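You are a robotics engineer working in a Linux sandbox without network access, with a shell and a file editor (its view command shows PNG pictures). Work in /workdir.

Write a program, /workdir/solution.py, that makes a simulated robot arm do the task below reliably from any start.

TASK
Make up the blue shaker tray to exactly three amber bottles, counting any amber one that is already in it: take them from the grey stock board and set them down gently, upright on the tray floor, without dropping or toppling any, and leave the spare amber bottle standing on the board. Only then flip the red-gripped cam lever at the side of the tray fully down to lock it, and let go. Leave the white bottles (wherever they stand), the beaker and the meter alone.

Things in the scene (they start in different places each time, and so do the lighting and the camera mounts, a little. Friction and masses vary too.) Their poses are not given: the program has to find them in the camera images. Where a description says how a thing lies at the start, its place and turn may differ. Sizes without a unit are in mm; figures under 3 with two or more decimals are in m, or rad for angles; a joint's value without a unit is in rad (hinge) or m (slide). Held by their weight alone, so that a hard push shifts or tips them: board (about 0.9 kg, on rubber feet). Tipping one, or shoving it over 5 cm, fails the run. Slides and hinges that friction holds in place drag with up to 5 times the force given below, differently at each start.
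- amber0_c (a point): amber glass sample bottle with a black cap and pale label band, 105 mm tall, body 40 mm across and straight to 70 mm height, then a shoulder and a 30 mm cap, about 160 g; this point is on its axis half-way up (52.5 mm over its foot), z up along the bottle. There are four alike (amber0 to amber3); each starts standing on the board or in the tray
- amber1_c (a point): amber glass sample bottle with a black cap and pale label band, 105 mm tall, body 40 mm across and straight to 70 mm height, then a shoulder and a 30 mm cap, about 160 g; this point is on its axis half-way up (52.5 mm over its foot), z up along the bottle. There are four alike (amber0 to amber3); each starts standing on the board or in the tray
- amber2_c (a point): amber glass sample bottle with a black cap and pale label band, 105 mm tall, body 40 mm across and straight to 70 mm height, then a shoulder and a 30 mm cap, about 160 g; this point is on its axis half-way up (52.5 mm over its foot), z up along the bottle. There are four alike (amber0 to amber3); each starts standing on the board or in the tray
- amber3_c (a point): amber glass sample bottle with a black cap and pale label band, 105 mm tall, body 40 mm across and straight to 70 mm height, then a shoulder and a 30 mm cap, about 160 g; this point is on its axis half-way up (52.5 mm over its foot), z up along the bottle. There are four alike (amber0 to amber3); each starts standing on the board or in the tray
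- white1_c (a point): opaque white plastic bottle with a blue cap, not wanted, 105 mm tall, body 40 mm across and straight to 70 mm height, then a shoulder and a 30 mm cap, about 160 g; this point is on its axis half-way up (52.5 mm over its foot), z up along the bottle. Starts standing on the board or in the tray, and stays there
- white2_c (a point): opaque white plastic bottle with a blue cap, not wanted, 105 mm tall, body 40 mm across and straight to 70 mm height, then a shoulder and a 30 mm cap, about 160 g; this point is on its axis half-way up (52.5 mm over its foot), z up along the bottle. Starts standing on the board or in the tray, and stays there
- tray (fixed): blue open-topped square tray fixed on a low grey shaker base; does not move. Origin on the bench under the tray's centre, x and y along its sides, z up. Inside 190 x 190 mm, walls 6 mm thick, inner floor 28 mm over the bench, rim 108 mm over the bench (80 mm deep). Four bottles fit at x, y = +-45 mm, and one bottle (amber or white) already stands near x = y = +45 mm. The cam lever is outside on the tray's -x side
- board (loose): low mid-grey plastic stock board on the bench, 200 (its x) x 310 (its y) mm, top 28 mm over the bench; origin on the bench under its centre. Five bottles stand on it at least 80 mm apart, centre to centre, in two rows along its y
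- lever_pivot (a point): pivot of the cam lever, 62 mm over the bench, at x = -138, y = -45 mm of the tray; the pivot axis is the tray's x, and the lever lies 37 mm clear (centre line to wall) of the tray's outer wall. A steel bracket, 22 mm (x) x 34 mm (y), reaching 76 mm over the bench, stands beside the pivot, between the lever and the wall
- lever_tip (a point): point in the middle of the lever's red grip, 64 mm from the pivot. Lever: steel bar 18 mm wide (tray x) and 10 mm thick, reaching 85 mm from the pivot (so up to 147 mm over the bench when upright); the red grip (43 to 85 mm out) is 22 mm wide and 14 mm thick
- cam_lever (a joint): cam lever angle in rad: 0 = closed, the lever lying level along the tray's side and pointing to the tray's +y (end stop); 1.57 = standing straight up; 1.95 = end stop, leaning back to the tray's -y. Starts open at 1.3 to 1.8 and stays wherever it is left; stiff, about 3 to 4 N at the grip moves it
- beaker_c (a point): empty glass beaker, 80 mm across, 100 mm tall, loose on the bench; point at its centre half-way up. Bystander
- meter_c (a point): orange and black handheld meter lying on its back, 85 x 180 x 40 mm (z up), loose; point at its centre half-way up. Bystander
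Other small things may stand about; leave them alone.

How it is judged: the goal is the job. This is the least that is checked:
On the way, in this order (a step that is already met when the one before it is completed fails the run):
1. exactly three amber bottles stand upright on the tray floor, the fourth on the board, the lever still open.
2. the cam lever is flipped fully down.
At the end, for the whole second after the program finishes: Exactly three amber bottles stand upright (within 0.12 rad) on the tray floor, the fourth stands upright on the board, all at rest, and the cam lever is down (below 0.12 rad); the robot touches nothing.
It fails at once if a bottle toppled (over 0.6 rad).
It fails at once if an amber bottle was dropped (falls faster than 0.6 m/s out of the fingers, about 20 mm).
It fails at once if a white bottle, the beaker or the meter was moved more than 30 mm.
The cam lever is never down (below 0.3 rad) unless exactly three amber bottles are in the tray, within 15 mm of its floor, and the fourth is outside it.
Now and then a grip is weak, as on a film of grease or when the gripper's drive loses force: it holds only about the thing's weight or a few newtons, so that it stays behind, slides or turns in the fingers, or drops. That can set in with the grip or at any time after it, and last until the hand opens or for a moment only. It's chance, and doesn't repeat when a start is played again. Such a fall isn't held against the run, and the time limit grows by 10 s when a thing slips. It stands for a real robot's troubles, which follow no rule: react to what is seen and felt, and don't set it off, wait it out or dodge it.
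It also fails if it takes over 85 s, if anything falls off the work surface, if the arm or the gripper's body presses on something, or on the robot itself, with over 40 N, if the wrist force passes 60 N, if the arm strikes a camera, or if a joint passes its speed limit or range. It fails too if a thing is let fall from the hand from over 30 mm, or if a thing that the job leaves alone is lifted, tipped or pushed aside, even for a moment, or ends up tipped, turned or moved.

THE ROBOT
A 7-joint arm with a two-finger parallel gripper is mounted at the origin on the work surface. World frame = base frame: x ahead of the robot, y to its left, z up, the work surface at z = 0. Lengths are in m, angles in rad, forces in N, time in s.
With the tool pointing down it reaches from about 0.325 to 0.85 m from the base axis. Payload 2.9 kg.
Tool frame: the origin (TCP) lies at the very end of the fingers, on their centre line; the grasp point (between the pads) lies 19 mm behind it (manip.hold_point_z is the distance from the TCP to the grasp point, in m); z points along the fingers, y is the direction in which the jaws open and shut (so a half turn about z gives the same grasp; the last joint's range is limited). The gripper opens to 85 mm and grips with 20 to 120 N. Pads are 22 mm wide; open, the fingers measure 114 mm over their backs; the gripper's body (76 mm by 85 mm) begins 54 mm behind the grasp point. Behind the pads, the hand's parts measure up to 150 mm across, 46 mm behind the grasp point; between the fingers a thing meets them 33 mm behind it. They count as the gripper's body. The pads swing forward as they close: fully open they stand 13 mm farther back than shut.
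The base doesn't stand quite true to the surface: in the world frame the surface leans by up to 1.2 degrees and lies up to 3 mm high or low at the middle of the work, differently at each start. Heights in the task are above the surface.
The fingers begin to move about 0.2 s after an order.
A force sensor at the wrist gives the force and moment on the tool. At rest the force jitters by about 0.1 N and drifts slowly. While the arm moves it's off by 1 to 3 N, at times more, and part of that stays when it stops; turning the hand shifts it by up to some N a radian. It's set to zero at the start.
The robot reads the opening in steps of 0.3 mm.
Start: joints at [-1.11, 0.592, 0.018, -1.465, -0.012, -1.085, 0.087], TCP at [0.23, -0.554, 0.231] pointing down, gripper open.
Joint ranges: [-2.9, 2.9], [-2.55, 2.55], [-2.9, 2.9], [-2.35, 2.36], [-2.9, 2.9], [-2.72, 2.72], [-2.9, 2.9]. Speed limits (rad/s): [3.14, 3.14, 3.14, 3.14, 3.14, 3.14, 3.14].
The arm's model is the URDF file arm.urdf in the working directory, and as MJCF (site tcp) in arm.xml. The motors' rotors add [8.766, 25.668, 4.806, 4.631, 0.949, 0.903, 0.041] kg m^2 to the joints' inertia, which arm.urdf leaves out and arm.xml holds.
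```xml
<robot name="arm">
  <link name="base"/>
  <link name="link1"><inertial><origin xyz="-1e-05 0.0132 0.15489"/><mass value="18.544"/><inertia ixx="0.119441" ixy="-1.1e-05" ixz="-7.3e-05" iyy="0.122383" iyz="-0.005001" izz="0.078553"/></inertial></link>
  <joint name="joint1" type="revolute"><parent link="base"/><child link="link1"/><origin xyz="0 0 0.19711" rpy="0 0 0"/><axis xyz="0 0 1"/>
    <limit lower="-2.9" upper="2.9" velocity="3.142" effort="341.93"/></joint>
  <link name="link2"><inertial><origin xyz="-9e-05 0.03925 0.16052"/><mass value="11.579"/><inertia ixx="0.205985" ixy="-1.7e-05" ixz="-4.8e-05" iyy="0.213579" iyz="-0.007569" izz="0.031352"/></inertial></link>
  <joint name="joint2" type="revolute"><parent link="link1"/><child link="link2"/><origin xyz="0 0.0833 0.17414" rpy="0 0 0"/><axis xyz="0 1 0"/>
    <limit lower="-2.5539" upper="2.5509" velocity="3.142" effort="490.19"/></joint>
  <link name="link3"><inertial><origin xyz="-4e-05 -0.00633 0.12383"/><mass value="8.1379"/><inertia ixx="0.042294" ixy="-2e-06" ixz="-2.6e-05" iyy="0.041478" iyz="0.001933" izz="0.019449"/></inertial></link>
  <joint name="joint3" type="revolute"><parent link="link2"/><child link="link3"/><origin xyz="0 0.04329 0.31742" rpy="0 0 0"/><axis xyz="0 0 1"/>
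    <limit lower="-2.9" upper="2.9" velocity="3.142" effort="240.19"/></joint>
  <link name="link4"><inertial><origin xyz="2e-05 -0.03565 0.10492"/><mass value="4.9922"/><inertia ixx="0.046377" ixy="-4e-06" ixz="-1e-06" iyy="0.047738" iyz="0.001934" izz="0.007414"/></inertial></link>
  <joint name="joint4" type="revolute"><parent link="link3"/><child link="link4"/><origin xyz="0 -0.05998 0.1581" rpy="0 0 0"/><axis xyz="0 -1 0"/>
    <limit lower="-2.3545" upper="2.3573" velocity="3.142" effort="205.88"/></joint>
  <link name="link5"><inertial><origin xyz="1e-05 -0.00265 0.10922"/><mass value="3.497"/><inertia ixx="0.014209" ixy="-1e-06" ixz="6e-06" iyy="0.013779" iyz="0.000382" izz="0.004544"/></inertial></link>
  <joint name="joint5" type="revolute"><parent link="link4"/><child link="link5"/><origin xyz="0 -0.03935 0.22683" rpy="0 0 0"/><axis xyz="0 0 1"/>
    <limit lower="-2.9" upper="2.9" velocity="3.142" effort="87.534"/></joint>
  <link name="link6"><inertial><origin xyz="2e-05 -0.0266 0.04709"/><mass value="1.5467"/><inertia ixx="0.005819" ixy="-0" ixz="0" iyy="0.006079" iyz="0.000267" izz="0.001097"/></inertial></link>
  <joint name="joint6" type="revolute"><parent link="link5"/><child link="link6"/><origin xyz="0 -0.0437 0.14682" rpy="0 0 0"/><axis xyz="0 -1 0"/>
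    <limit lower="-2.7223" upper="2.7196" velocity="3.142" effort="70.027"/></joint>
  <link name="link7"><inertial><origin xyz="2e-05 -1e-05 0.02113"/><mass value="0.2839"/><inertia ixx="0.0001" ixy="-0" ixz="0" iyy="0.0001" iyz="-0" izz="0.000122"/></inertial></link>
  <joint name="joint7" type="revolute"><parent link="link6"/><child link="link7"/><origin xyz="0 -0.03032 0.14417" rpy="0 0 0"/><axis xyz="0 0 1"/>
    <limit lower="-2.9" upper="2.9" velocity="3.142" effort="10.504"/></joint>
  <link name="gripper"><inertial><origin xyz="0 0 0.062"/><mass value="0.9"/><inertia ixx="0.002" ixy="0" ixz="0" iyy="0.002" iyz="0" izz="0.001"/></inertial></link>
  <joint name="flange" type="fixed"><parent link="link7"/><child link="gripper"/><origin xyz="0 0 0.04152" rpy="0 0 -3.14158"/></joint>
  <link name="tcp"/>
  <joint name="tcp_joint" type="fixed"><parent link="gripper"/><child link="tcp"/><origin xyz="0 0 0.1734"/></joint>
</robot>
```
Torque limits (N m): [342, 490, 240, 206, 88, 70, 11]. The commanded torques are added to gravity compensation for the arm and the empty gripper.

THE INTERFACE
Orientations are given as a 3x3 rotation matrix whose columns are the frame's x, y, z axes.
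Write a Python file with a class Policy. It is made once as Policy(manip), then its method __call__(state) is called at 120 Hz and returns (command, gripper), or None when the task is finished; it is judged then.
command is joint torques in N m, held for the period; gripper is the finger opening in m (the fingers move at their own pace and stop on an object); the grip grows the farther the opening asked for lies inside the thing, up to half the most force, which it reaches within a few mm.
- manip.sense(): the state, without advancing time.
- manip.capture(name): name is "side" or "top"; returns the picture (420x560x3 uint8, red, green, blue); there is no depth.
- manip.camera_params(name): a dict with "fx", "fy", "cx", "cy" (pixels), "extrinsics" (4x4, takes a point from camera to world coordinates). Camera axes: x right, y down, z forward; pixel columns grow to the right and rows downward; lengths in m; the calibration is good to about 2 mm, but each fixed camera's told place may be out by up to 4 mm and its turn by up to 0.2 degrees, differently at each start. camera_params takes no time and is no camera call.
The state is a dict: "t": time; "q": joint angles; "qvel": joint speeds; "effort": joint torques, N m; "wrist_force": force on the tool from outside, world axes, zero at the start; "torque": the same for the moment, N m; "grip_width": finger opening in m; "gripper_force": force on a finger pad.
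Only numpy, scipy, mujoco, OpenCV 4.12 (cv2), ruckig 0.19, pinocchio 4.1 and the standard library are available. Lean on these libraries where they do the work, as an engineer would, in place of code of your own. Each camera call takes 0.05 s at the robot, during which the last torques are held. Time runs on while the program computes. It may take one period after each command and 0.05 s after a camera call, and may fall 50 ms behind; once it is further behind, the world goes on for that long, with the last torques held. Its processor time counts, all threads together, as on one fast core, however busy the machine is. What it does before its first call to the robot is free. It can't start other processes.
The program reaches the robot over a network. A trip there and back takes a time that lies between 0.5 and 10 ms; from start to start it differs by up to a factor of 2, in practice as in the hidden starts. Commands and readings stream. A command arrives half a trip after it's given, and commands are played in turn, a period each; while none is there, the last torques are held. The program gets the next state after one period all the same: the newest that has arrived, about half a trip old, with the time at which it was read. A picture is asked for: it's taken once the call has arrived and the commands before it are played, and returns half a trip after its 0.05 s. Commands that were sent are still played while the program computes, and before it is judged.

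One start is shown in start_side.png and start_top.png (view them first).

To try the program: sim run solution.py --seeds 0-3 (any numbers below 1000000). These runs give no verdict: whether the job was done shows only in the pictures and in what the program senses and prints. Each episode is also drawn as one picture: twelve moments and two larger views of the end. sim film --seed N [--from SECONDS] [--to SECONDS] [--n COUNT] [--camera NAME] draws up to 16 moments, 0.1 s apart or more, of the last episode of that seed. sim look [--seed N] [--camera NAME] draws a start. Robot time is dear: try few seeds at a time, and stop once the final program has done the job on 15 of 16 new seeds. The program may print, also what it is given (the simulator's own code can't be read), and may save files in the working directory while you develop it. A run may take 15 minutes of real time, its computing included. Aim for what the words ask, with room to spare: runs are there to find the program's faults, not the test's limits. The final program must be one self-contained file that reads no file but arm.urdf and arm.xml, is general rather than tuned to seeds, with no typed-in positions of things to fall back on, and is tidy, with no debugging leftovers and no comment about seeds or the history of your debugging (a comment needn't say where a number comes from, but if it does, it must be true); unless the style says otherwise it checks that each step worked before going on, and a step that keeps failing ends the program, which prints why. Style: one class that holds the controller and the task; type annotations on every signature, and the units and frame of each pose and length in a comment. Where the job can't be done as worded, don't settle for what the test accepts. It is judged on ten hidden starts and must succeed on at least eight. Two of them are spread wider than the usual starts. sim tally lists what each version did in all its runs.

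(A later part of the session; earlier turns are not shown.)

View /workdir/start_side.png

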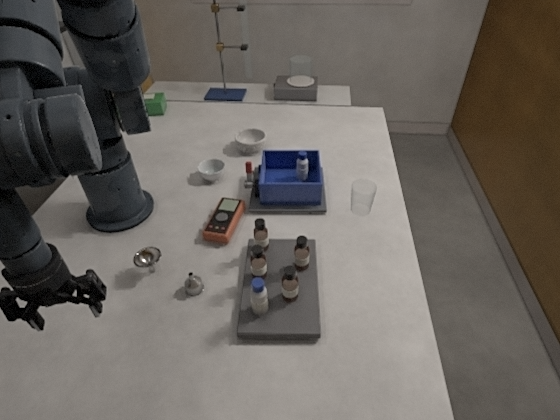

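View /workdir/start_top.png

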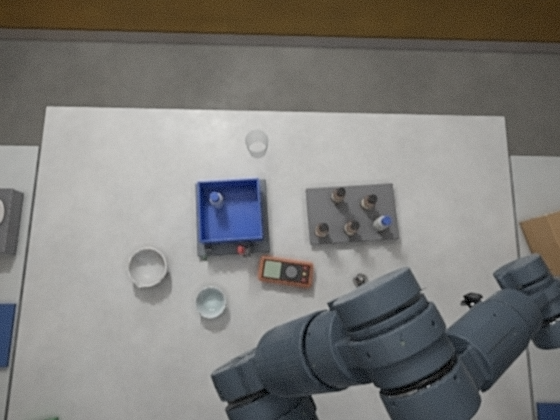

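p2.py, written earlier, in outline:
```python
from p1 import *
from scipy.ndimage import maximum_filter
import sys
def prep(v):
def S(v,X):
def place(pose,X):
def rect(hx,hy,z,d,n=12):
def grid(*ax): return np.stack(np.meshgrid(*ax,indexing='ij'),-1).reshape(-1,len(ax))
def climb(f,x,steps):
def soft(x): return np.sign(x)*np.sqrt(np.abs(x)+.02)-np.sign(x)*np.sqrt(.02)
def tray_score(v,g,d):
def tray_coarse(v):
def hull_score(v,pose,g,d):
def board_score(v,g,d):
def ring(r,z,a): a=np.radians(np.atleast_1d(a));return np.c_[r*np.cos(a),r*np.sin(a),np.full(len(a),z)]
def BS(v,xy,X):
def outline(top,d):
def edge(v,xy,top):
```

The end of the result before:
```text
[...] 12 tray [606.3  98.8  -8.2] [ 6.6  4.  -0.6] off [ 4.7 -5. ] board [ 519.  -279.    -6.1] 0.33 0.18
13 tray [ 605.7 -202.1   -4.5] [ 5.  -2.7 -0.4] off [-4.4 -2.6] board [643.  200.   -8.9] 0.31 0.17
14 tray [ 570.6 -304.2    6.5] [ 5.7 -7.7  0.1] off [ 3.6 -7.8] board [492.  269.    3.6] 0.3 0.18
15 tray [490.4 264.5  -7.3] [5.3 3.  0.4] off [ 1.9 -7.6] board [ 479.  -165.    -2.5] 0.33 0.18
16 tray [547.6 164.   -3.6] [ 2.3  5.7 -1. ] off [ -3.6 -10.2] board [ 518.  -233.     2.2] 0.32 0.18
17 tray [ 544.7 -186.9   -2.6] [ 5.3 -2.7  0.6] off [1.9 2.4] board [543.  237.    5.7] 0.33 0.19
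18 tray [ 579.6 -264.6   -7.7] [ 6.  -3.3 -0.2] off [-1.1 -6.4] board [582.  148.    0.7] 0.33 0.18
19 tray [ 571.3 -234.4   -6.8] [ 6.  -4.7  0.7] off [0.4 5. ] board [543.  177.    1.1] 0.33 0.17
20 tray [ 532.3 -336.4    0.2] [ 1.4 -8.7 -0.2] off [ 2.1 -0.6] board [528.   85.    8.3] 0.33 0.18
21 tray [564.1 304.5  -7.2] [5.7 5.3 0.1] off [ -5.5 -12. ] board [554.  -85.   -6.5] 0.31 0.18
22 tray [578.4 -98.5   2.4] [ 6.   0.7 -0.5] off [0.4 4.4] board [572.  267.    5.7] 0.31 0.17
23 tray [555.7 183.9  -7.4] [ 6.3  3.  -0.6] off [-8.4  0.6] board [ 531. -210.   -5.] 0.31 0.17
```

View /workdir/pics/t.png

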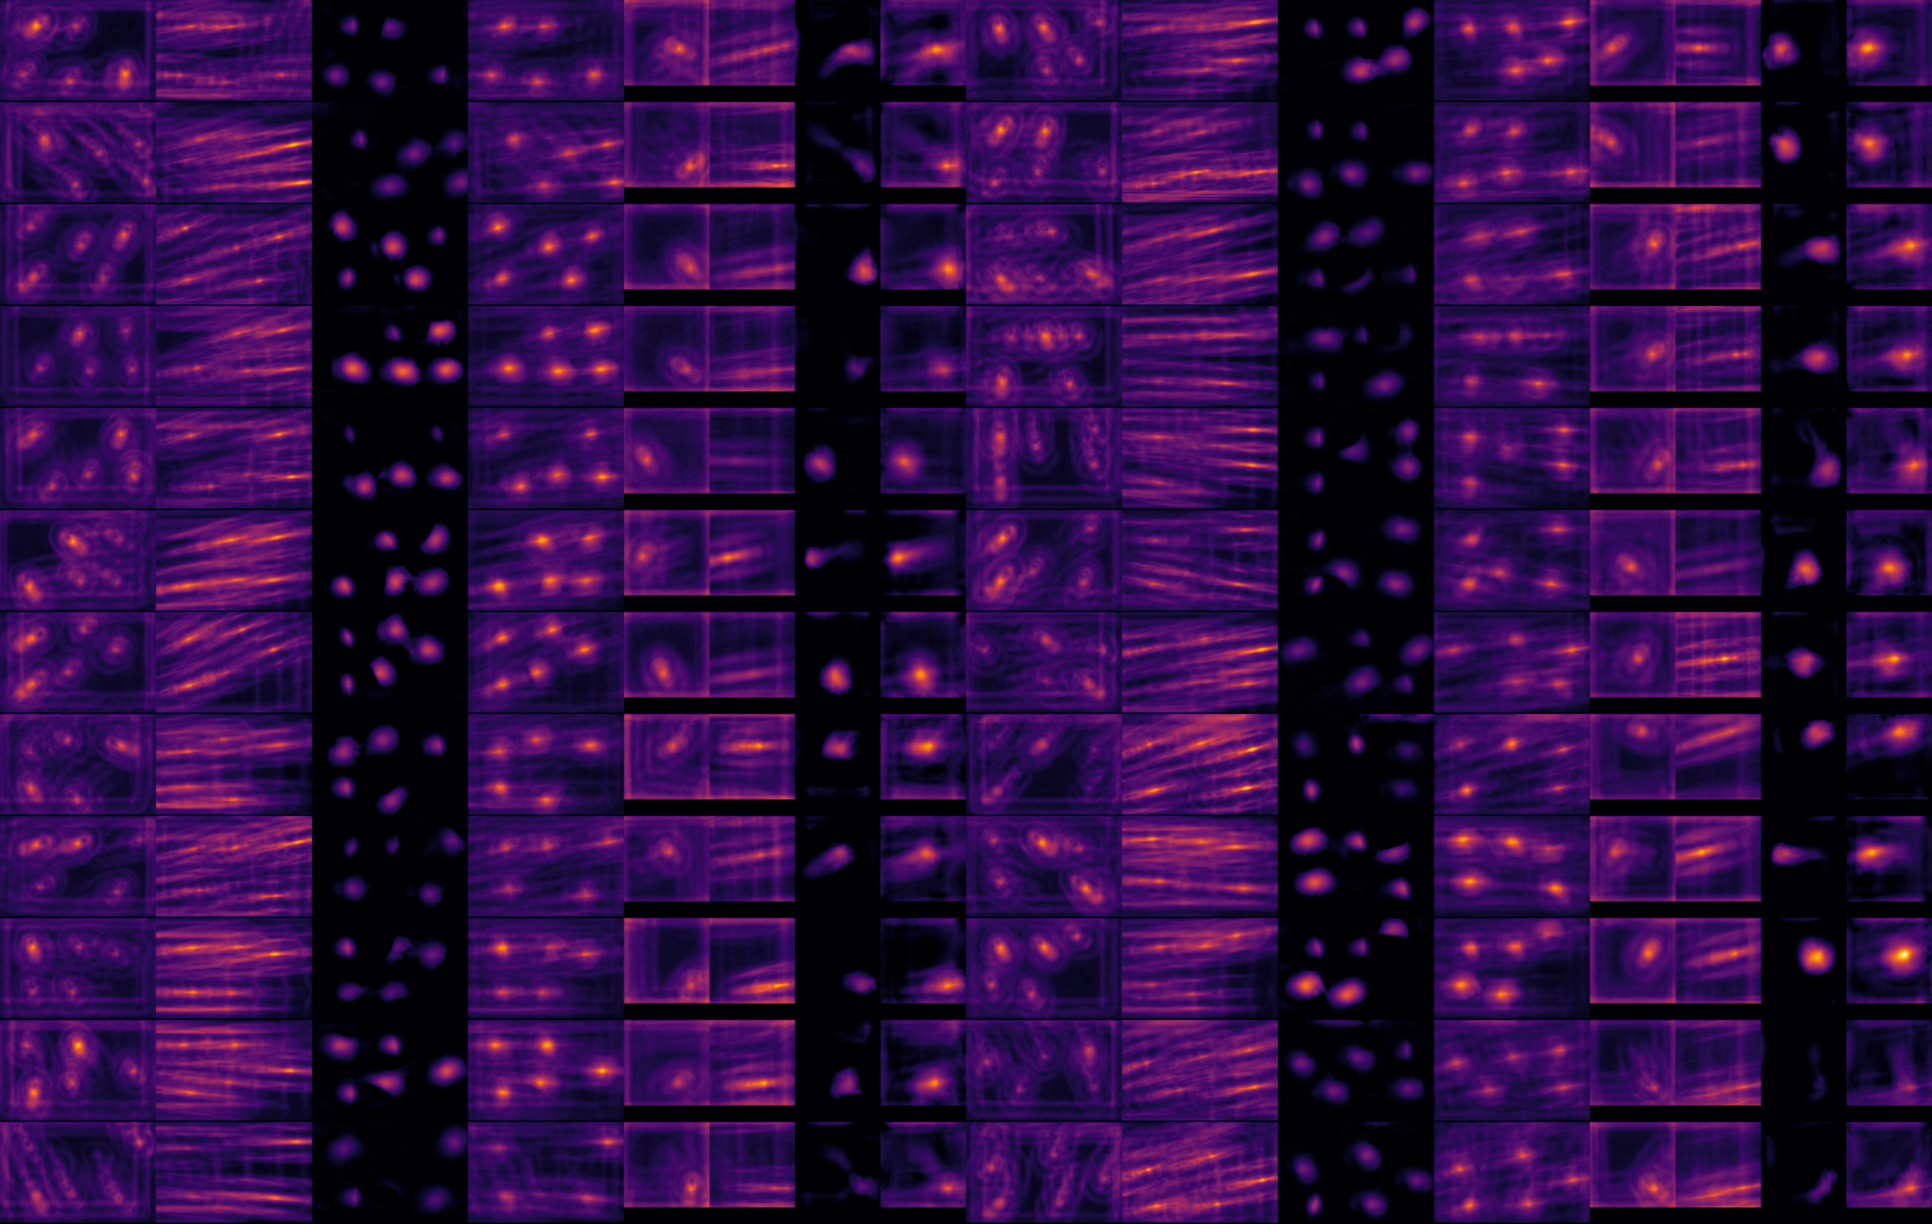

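```bash
cd /workdir; cat > p3.py <<'E'
from p2 import *
R=pickle.load(open('R.pk','rb'))
def hue(x): return x[...,1:]/(x[...,:1]+.1)
def cues(t,s,xy,off):
    cap=hue(BS(t,xy,ring(.007,.105,np.arange(0,360,45))).mean(1)); body=hue(BS(t,xy,ring(.0165,.055,np.arange(-75,76,25))).mean(1))
    sur=np.median(hue(BS(t,xy,ring(.038,.06,np.arange(0,360,30)))),1)
    xs=xy+off
    scap=hue(BS(s,xs,ring(.0145,.097,[-35,0,35])).mean(1)); sb=hue(BS(s,xs,np.vstack([ring(.019,z,[-35,0,35]) for z in (.07,.06)])).mean(1))
    return cap,body,sur,scap,sb
def score(t,s,xy,off,tray):
    cap,body,sur,scap,sb=cues(t,s,xy,off)
    et,es=edge(t,xy,1),edge(s,xy+off,0)
    if tray: col=.5*(sur[:,1]-body[:,1])
    else: col=np.maximum(3*np.sqrt(np.maximum(body[:,0]-sur[:,0],0)*(np.maximum(sb[:,0],0)+.02)),.7*(cap[:,1]-np.maximum(sur[:,1],0)))
    return np.minimum(col,.3)+et+.7*es,col,et,es
np.set_printoptions(precision=2)
T=[];SS=[];diffs=[]
for k in range(24):
    d=load(k);t=prep(view(d,'top'));s=prep(view(d,'side'));p,off,b=R[k];found=[]
    for pose,hx,hy,n in ((b,.09,.145,5),(p,.078,.078,1)):
        xy=place(pose,grid(np.arange(-hx,hx,.003),np.arange(-hy,hy,.003),[0]))[:,:2]
        sc,col,et,es=score(t,s,xy,off,n==1);o=[];c=[]
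        for i in range(n+1):
            j=sc.argmax();o.append(sc[j]);c.append(col[j]);x=xy[j];sc=np.where(np.linalg.norm(xy-x,axis=1)<.05,-1,sc)
            if i<n:
                xt=climb(lambda g:edge(t,g,1),x,[(.0015,.0015),(.0005,.0005)]);xs=climb(lambda g:edge(s,g+off,0),x,[(.0015,.0015),(.0005,.0005)])
                xj=climb(lambda g:edge(s,g+off,0)+edge(t,g,1),x,[(.0015,.0015),(.0005,.0005)])
                cap,body,sur,scap,sb=[a[0] for a in cues(t,s,xj[None],off)]
                found.append((xj,xt,xs,cap[1]-body[1],scap[1]-sb[1],cap[1]));diffs.append(xs-xt)
        print(k,np.array(o),np.array(c),end=' ')
    print('\n    ',' '.join('%.2f/%.2f/%.2f'%f[3:] for f in found),' | ',' '.join('%.0f,%.0f'%tuple((f[2]-f[1])*1e3) for f in found))
    for v,L,o,sl in ((t,T,0,np.s_[160:270,130:420]),(s,SS,off,np.s_[120:340,210:360])):
        im=cv2.resize(v['im'].astype(np.uint8),None,fx=3,fy=3,interpolation=cv2.INTER_CUBIC)
        for f in found:
            dd=v['eye'][:2]-f[0]
            for u in proj(v,place([*(f[0]+o),np.arctan2(dd[1],dd[0])],outline(v is t,0)+[0,0,.028])): im[int(u[1]*3+1.5),int(u[0]*3+1.5)]=(0,255,0)
        L.append(im[sl[0].start*3:sl[0].stop*3,sl[1].start*3:sl[1].stop*3])
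save('t.png',tile([T[i] for i in (2,5,7,9,11,15,16,18,19,21,22,23)],2));save('s.png',tile([SS[i] for i in (2,5,7,9,11,15,16,18,19,21,22,23)],4))
print(np.std(diffs,0)*1e3,np.mean(diffs,0)*1e3)
E
python p3.py
```

View /workdir/pics/t.png

View /workdir/pics/s.png

```text
0 [0.84 0.77 0.61 0.58 0.58 0.23] [0.4  0.4  0.21 0.22 0.18 0.04] 0 [0.77 0.25] [0.32 0.08] 
     0.57/0.46/0.63 0.57/0.50/0.64 0.02/-0.00/0.00 0.05/-0.00/0.02 0.02/-0.07/0.01 -0.02/0.47/0.11  |  2,-1 2,2 1,-3 1,1 3,-5 3,3
1 [0.77 0.75 0.74 0.73 0.65 0.23] [0.34 0.36 0.32 0.4  0.34 0.  ] 1 [0.77 0.21] [0.3  0.06] 
     0.07/-0.02/-0.01 0.55/0.53/0.58 0.07/0.02/-0.01 0.58/0.31/0.61 0.06/0.06/-0.01 -0.02/0.58/0.07  |  -2,-1 0,6 -1,-1 0,5 -2,6 1,1
2 [0.74 0.66 0.63 0.55 0.53 0.25] [0.36 0.2  0.18 0.19 0.19 0.  ] 2 [0.83 0.23] [0.3  0.08] 
     0.50/0.47/0.58 0.03/-0.00/0.01 0.02/-0.02/0.01 0.02/-0.01/0.01 0.02/0.01/0.01 0.50/1.04/0.63  |  3,2 3,-4 1,-3 1,6 4,1 -2,2
3 [0.77 0.76 0.71 0.7  0.68 0.23] [0.43 0.44 0.28 0.28 0.3  0.  ] 3 [0.64 0.3 ] [0.27 0.16] 
     0.60/0.43/0.62 0.61/0.43/0.63 0.07/0.01/-0.01 0.06/-0.01/-0.02 0.05/0.04/-0.02 0.08/0.19/0.19  |  4,2 3,4 -1,0 1,6 1,6 2,10
4 [0.77 0.73 0.71 0.69 0.68 0.19] [0.31 0.4  0.34 0.4  0.39 0.02] 4 [0.7  0.22] [0.39 0.03] 
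     0.44/0.37/0.49 0.10/0.07/-0.00 0.47/0.40/0.52 0.11/0.08/0.00 0.10/0.07/-0.01 0.11/0.25/0.10  |  4,-3 2,-1 6,-4 4,0 4,-2 3,5
5 [0.78 0.73 0.62 0.52 0.45 0.25] [0.42 0.44 0.21 0.24 0.12 0.  ] 5 [0.77 0.32] [0.38 0.04] 
     0.60/0.34/0.62 0.58/0.33/0.66 0.06/-0.07/0.01 0.02/-0.06/-0.00 0.04/-0.28/0.00 0.04/0.47/0.08  |  2,11 3,8 -1,6 2,11 5,8 4,3
6 [0.73 0.69 0.68 0.66 0.66 0.18] [0.28 0.43 0.43 0.46 0.48 0.02] 6 [0.56 0.19] [0.2  0.04] 
     0.41/0.47/0.43 0.08/0.07/-0.03 0.07/0.05/-0.03 0.09/0.12/-0.03 0.09/0.12/-0.03 0.39/0.73/0.52  |  -0,4 -1,1 -2,2 0,3 0,3 2,7
7 [0.76 0.72 0.65 0.55 0.49 0.2 ] [0.39 0.39 0.2  0.21 0.1  0.04] 7 [0.76 0.23] [0.33 0.02] 
     0.54/0.22/0.61 0.54/0.29/0.61 0.01/-0.02/0.00 0.01/0.01/-0.00 0.01/-0.26/0.00 0.05/0.16/0.12  |  -1,3 1,2 -1,1 -0,2 -2,-6 2,-4
8 [0.82 0.8  0.75 0.67 0.64 0.24] [0.35 0.32 0.36 0.36 0.39 0.04] 8 [0.66 0.21] [0.35 0.09] 
     0.52/0.30/0.57 0.06/0.05/0.01 0.57/0.25/0.59 0.06/0.06/-0.01 0.08/0.07/0.00 0.03/0.09/0.11  |  1,3 0,5 3,1 2,4 -2,7 2,8
9 [0.75 0.67 0.66 0.65 0.45 0.24] [0.39 0.34 0.23 0.24 0.12 0.02] 9 [0.75 0.31] [0.35 0.18] 
     0.55/0.32/0.60 0.49/0.26/0.53 0.03/0.00/0.01 0.02/0.01/0.01 0.03/-0.16/0.01 0.01/0.23/0.09  |  1,6 3,4 0,5 0,6 1,6 2,-1
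10 [0.84 0.81 0.71 0.7  0.68 0.23] [0.38 0.41 0.33 0.33 0.38 0.02] 10 [0.77 0.27] [0.31 0.03] 
     0.55/0.53/0.56 0.59/0.57/0.61 0.05/-0.06/-0.01 0.08/-0.11/-0.00 0.11/0.05/-0.00 -0.00/0.31/0.05  |  -1,5 -1,6 0,-1 -5,3 -5,2 3,-1
11 [0.74 0.74 0.66 0.62 0.62 0.22] [0.43 0.41 0.27 0.24 0.27 0.02] 11 [0.66 0.21] [0.3  0.02] 
     0.58/0.36/0.64 0.58/0.29/0.63 0.08/0.04/0.01 0.06/0.04/0.01 0.08/0.05/0.01 0.02/0.10/0.16  |  6,-5 5,-6 3,-1 1,-1 0,-3 2,7
12 [0.82 0.79 0.7  0.7  0.64 0.22] [0.41 0.43 0.32 0.33 0.36 0.04] 12 [0.7  0.29] [0.37 0.16] 
     0.63/0.41/0.65 0.66/0.43/0.67 0.09/0.05/0.00 0.09/0.04/-0.00 0.05/0.07/-0.01 0.02/0.15/0.12  |  1,2 3,2 -1,4 0,7 2,2 2,8
13 [0.72 0.69 0.66 0.53 0.5  0.23] [0.31 0.3  0.22 0.21 0.22 0.  ] 13 [0.79 0.26] [0.26 0.04] 
     0.45/0.35/0.46 0.43/0.38/0.46 0.04/-0.03/-0.00 0.04/-0.01/0.00 0.03/-0.01/-0.00 0.02/0.37/0.11  |  2,8 2,5 -3,4 0,6 3,10 0,3
14 [0.75 0.75 0.71 0.68 0.65 0.24] [0.38 0.36 0.27 0.3  0.31 0.  ] 14 [0.67 0.44] [0.18 0.29] 
     0.54/0.48/0.57 0.53/0.46/0.54 0.03/-0.01/-0.01 0.04/0.03/-0.01 0.03/0.04/-0.01 -0.13/0.34/0.08  |  0,4 0,4 0,4 -2,1 -2,2 0,1
15 [0.73 0.7  0.57 0.54 0.48 0.33] [0.29 0.26 0.14 0.15 0.16 0.12] 15 [0.68 0.2 ] [0.25 0.03] 
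     0.41/0.59/0.44 0.37/0.57/0.40 0.01/-0.01/-0.01 0.01/0.02/0.00 0.01/0.04/-0.01 -0.00/0.41/0.11  |  -2,6 -2,4 -1,5 -1,5 -3,6 3,2
16 [0.7  0.67 0.57 0.5  0.49 0.25] [0.33 0.33 0.2  0.19 0.22 0.02] 16 [0.6  0.23] [0.24 0.03] 
     0.36/0.45/0.37 0.38/0.42/0.37 0.01/0.00/-0.02 0.03/0.02/-0.01 0.04/0.03/-0.00 0.15/0.37/0.21  |  8,4 8,4 5,8 6,7 7,6 9,4
17 [0.82 0.8  0.73 0.72 0.61 0.23] [0.45 0.45 0.38 0.39 0.23 0.01] 17 [0.79 0.25] [0.29 0.06] 
     0.64/0.52/0.67 0.67/0.50/0.69 0.05/0.06/-0.00 0.06/0.08/-0.00 0.08/-0.32/-0.00 -0.08/0.35/0.07  |  -2,6 -0,4 -4,4 -2,4 -4,-1 1,4
18 [0.84 0.59 0.55 0.53 0.52 0.25] [0.33 0.2  0.16 0.16 0.13 0.03] 18 [0.72 0.32] [0.23 0.19] 
     0.45/0.50/0.49 0.05/-0.00/0.00 0.04/0.02/-0.00 0.05/0.02/0.00 0.04/-0.14/-0.00 0.38/0.76/0.60  |  1,6 2,8 -0,8 3,3 -1,4 2,1
19 [0.79 0.78 0.67 0.66 0.58 0.22] [0.5  0.49 0.44 0.48 0.23 0.05] 19 [0.82 0.3 ] [0.43 0.06] 
     0.72/0.65/0.81 0.73/0.44/0.82 0.10/0.01/0.02 0.08/0.03/0.01 0.11/-0.37/0.03 -0.02/0.60/0.11  |  -0,6 -1,9 -0,9 -1,8 -3,5 1,2
20 [0.88 0.82 0.77 0.72 0.7  0.26] [0.43 0.4  0.43 0.29 0.33 0.03] 20 [0.68 0.3 ] [0.19 0.03] 
     0.61/0.53/0.68 0.60/0.49/0.66 0.05/0.07/0.00 0.03/0.06/0.01 0.03/-0.00/-0.00 0.01/0.53/0.15  |  -1,2 0,0 -1,1 -2,2 -3,3 1,-1
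21 [0.69 0.57 0.55 0.54 0.53 0.25] [0.28 0.23 0.2  0.24 0.23 0.07] 21 [0.47 0.21] [ 0.08 -0.01] 
     0.35/0.37/0.43 0.02/0.05/-0.01 0.03/-0.00/0.01 0.03/0.04/-0.00 0.04/-0.03/0.00 0.22/0.73/0.39  |  2,5 2,5 -1,7 4,6 1,4 -1,7
22 [0.67 0.65 0.53 0.46 0.4  0.28] [0.35 0.19 0.17 0.19 0.09 0.05] 22 [0.73 0.24] [0.28 0.11] 
     0.50/0.26/0.57 0.03/-0.00/0.01 0.04/0.00/0.03 0.03/0.02/0.02 0.04/-0.28/0.03 0.44/0.39/0.65  |  1,4 -2,2 -2,-4 0,0 -3,5 -1,-2
23 [0.73 0.67 0.65 0.64 0.62 0.25] [0.31 0.23 0.24 0.25 0.21 0.02] 23 [0.79 0.31] [0.37 0.03] 
     0.43/0.55/0.45 0.06/0.07/0.01 0.06/0.06/0.01 0.06/0.05/-0.00 0.04/0.03/0.00 0.49/0.83/0.67  |  6,1 4,2 2,4 4,5 3,5 -1,5
[2.59 3.41] [0.93 3.06]
```

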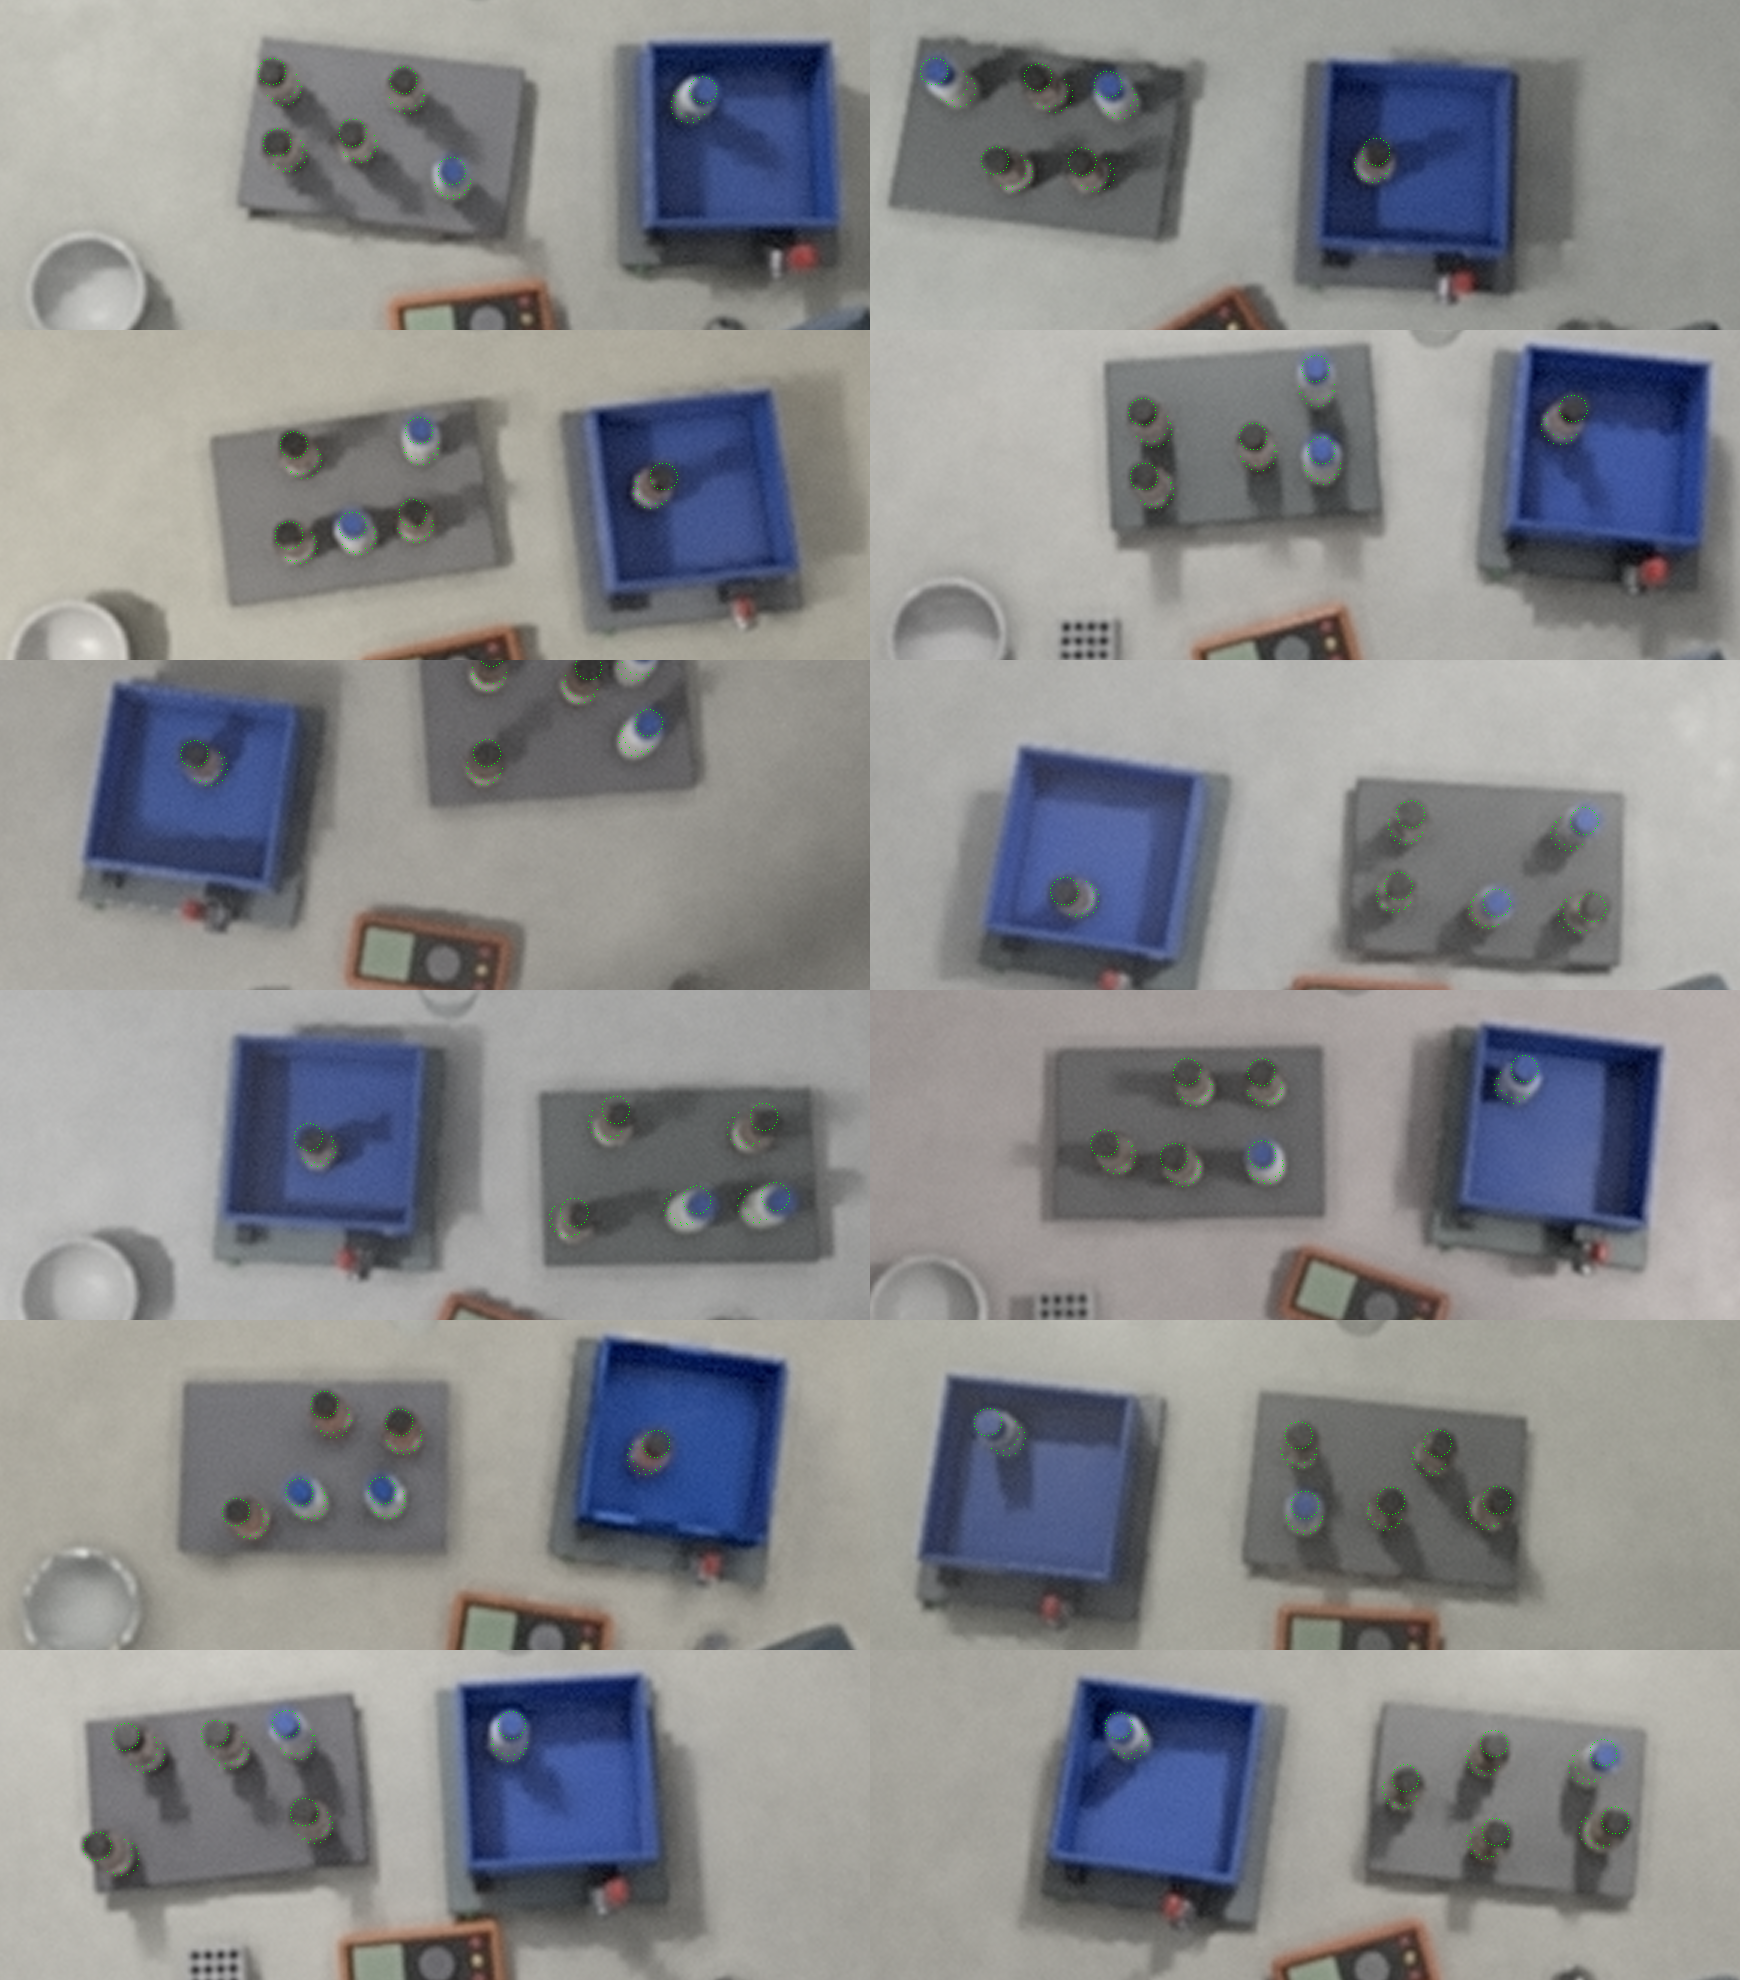

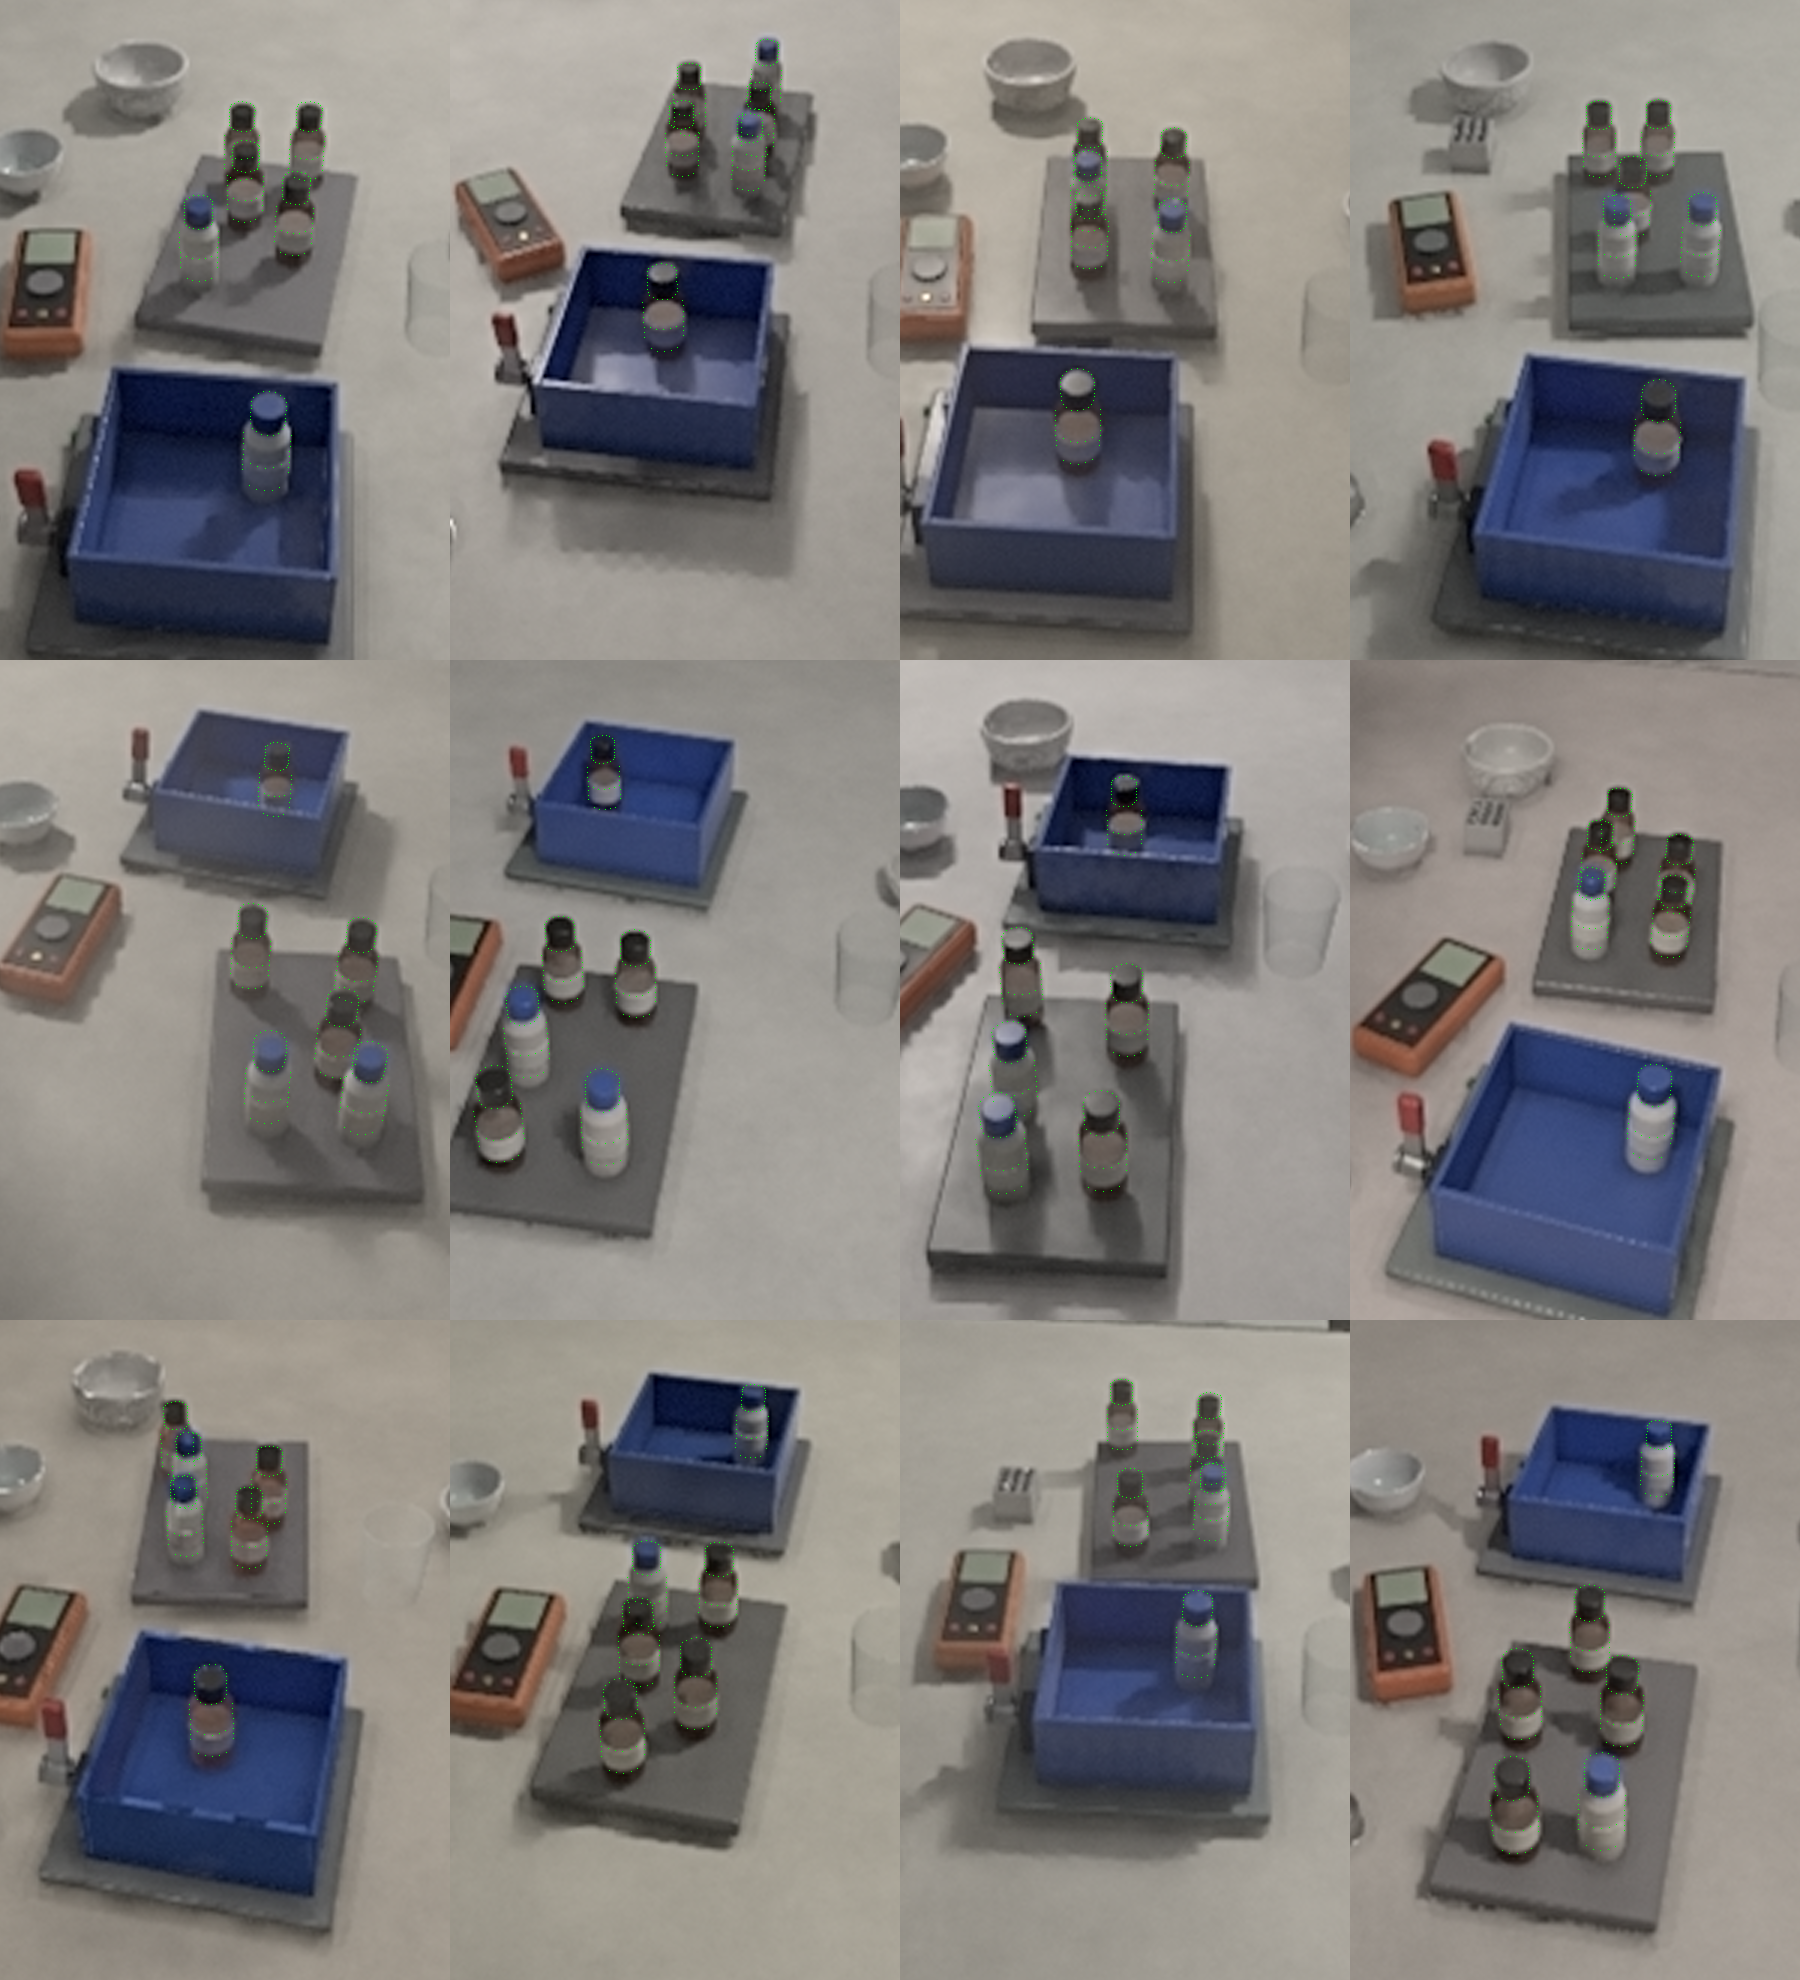

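```bash
cd /workdir; cat > p4.py <<'E'
from p2 import *
import io,contextlib
R=pickle.load(open('R.pk','rb'))
src=open('p3.py').read().split('np.set_print')[0];exec(src)
def tray_edges(v,pose,zb,inner):
    L=grid([-.101,.101],[-.101,.101],[zb,.108])
    uv=proj(v,place(pose,L));i=cv2.convexHull(uv.astype(np.float32),returnPoints=False)[:,0];j=np.roll(i,-1)
    t=np.linspace(.08,.92,14)[:,None,None]
    X=(L[i]*(1-t)+L[j]*t).reshape(-1,3);n=(uv[j]-uv[i])[:,::-1]*[1,-1];ln=np.linalg.norm(n,axis=1);n/=ln[:,None];n=np.tile(n,(14,1));w=np.tile(ln,14)
    return X,n,w/w.sum()
def hs(v,pose,g,zb,mode):
    X,n,w=tray_edges(v,pose,zb,0);u=proj(v,place(g,X));d=.8
    f=lambda w:cv2.remap(v['f'],w.astype(np.float32),None,cv2.INTER_LINEAR)
    e=f(u-d*n)-f(u+d*n)
    sc=soft(np.linalg.norm(e*[1,1,2],axis=-1)*(e[...,2]>0))@w
    if mode:
        r=(S(v,place(g,rect(.098,.098,.108,0)))-S(v,place(g,rect(.098,.098,.108,-.006))))[...,0]
        sc=sc+mode*soft(r).mean(-1)
    return sc
V=[];B=[]
for k in range(24):
    d=load(k);t=prep(view(d,'top'));s=prep(view(d,'side'));p,off,b=R[k];o=[]
    for pose,hx,hy,n in ((b,.09,.145,5),(p,.078,.078,1)):
        xy=place(pose,grid(np.arange(-hx,hx,.003),np.arange(-hy,hy,.003),[0]))[:,:2]
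        sc=score(t,s,xy,off,n==1)[0]
        for i in range(n):
            x=xy[sc.argmax()];sc=np.where(np.linalg.norm(xy-x,axis=1)<.05,-1,sc)
            xt=climb(lambda g:edge(t,g,1),x,[(.0015,.0015),(.0005,.0005)]);xs=climb(lambda g:edge(s,g,0),x+off,[(.002,.003),(.0005,.0005)])
            o.append([*xt,*(xs-xt)])
    V.append((t,s,p));B.append(o)
B=np.array(B)*1e3;np.set_printoptions(precision=2)
print('mean diff',B[...,2:].mean((0,1)),'sd between',np.median(B[...,2:],1).std(0),'within',(B[...,2:]-np.median(B[...,2:],1)[:,None]).std((0,1)))
F=B.reshape(-1,4);A=np.c_[np.ones(144),(F[:,0]-560)/100,F[:,1]/100,(F[:,1]/100)**2];print(np.linalg.lstsq(A,F[:,2:],rcond=None)[0].T)
for zb in (.012,.016,.02,.024,.028):
  for mode in (0,.7):
    r=[];q=[]
    for (t,s,p),b in zip(V,B):
        pt=climb(lambda g:hs(t,p,g,zb,mode),p,[(.002,.002,.01),(.0005,.0005,.003)])
        ps=climb(lambda g:hs(s,p,g,zb,mode),pt,[(.004,.007,0),(.0015,.002,.005),(.0004,.0006,.002)])
        r.append([*((ps-pt)[:2]*1e3-.5*b[5,2:]-.5*np.median(b[:,2:],0)),(ps-pt)[2]*57.3,*((pt-p)[:2]*1e3)]);q.append((hs(t,p,pt[None],zb,mode),hs(s,p,ps[None],zb,mode)))
    print(zb,mode,np.mean(r,0),np.std(r,0),np.abs(r).max(0),np.mean(q,0).ravel()*100)
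E
python p4.py
```

```text
mean diff [-0.05  1.64] sd between [3.55 5.64] within [1.66 2.68]
[[-0.6  -0.8  -0.36  0.14]
 [ 2.28  1.61  0.67 -0.18]]
0.012 0 [-0.96 -2.96  0.21  0.29 -0.17] [1.46 4.41 0.6  0.78 1.2 ] [ 4.05 11.28  1.2   2.    3.  ] [38.87 38.99]
0.012 0.7 [-2.94 -0.09  0.05  2.   -0.23] [1.31 2.86 0.33 0.97 2.15] [6.95 5.28 0.86 4.5  4.  ] [60.17 62.07]
0.016 0 [-1.08 -2.97  0.21  0.33 -0.1 ] [1.43 3.19 0.55 0.76 1.09] [4.05 7.88 1.2  2.   2.5 ] [39.11 40.3 ]
0.016 0.7 [-2.89 -0.37  0.06  1.94 -0.27] [1.32 2.63 0.35 0.89 2.18] [7.35 5.28 0.74 4.   4.5 ] [60.38 63.9 ]
0.02 0 [-1.   -3.49  0.19  0.19 -0.1 ] [1.47 2.94 0.54 0.61 1.08] [4.05 9.28 1.2  1.5  2.5 ] [39.34 41.68]
0.02 0.7 [-2.83 -1.29  0.04  1.92 -0.23] [1.1  2.47 0.3  0.92 2.24] [6.15 5.88 0.57 4.   4.5 ] [60.59 64.54]
0.024 0 [-0.87 -4.88  0.24  0.19 -0.17] [1.5  2.89 0.62 0.63 1.11] [ 4.05 10.68  1.2   1.5   3.  ] [39.57 42.13]
0.024 0.7 [-2.79 -1.76  0.13  1.81 -0.17] [1.31 2.59 0.4  1.01 2.2 ] [7.35 6.08 0.97 4.   4.5 ] [60.78 63.75]
0.028 0 [-0.79 -5.53  0.24  0.17 -0.1 ] [1.37 3.24 0.63 0.57 1.06] [ 3.35 10.93  1.2   1.5   2.5 ] [39.78 41.7 ]
0.028 0.7 [-2.64 -1.57  0.1   1.75 -0.17] [1.08 2.49 0.31 1.01 2.21] [5.85 6.08 0.63 4.   4.5 ] [60.97 62.94]
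```

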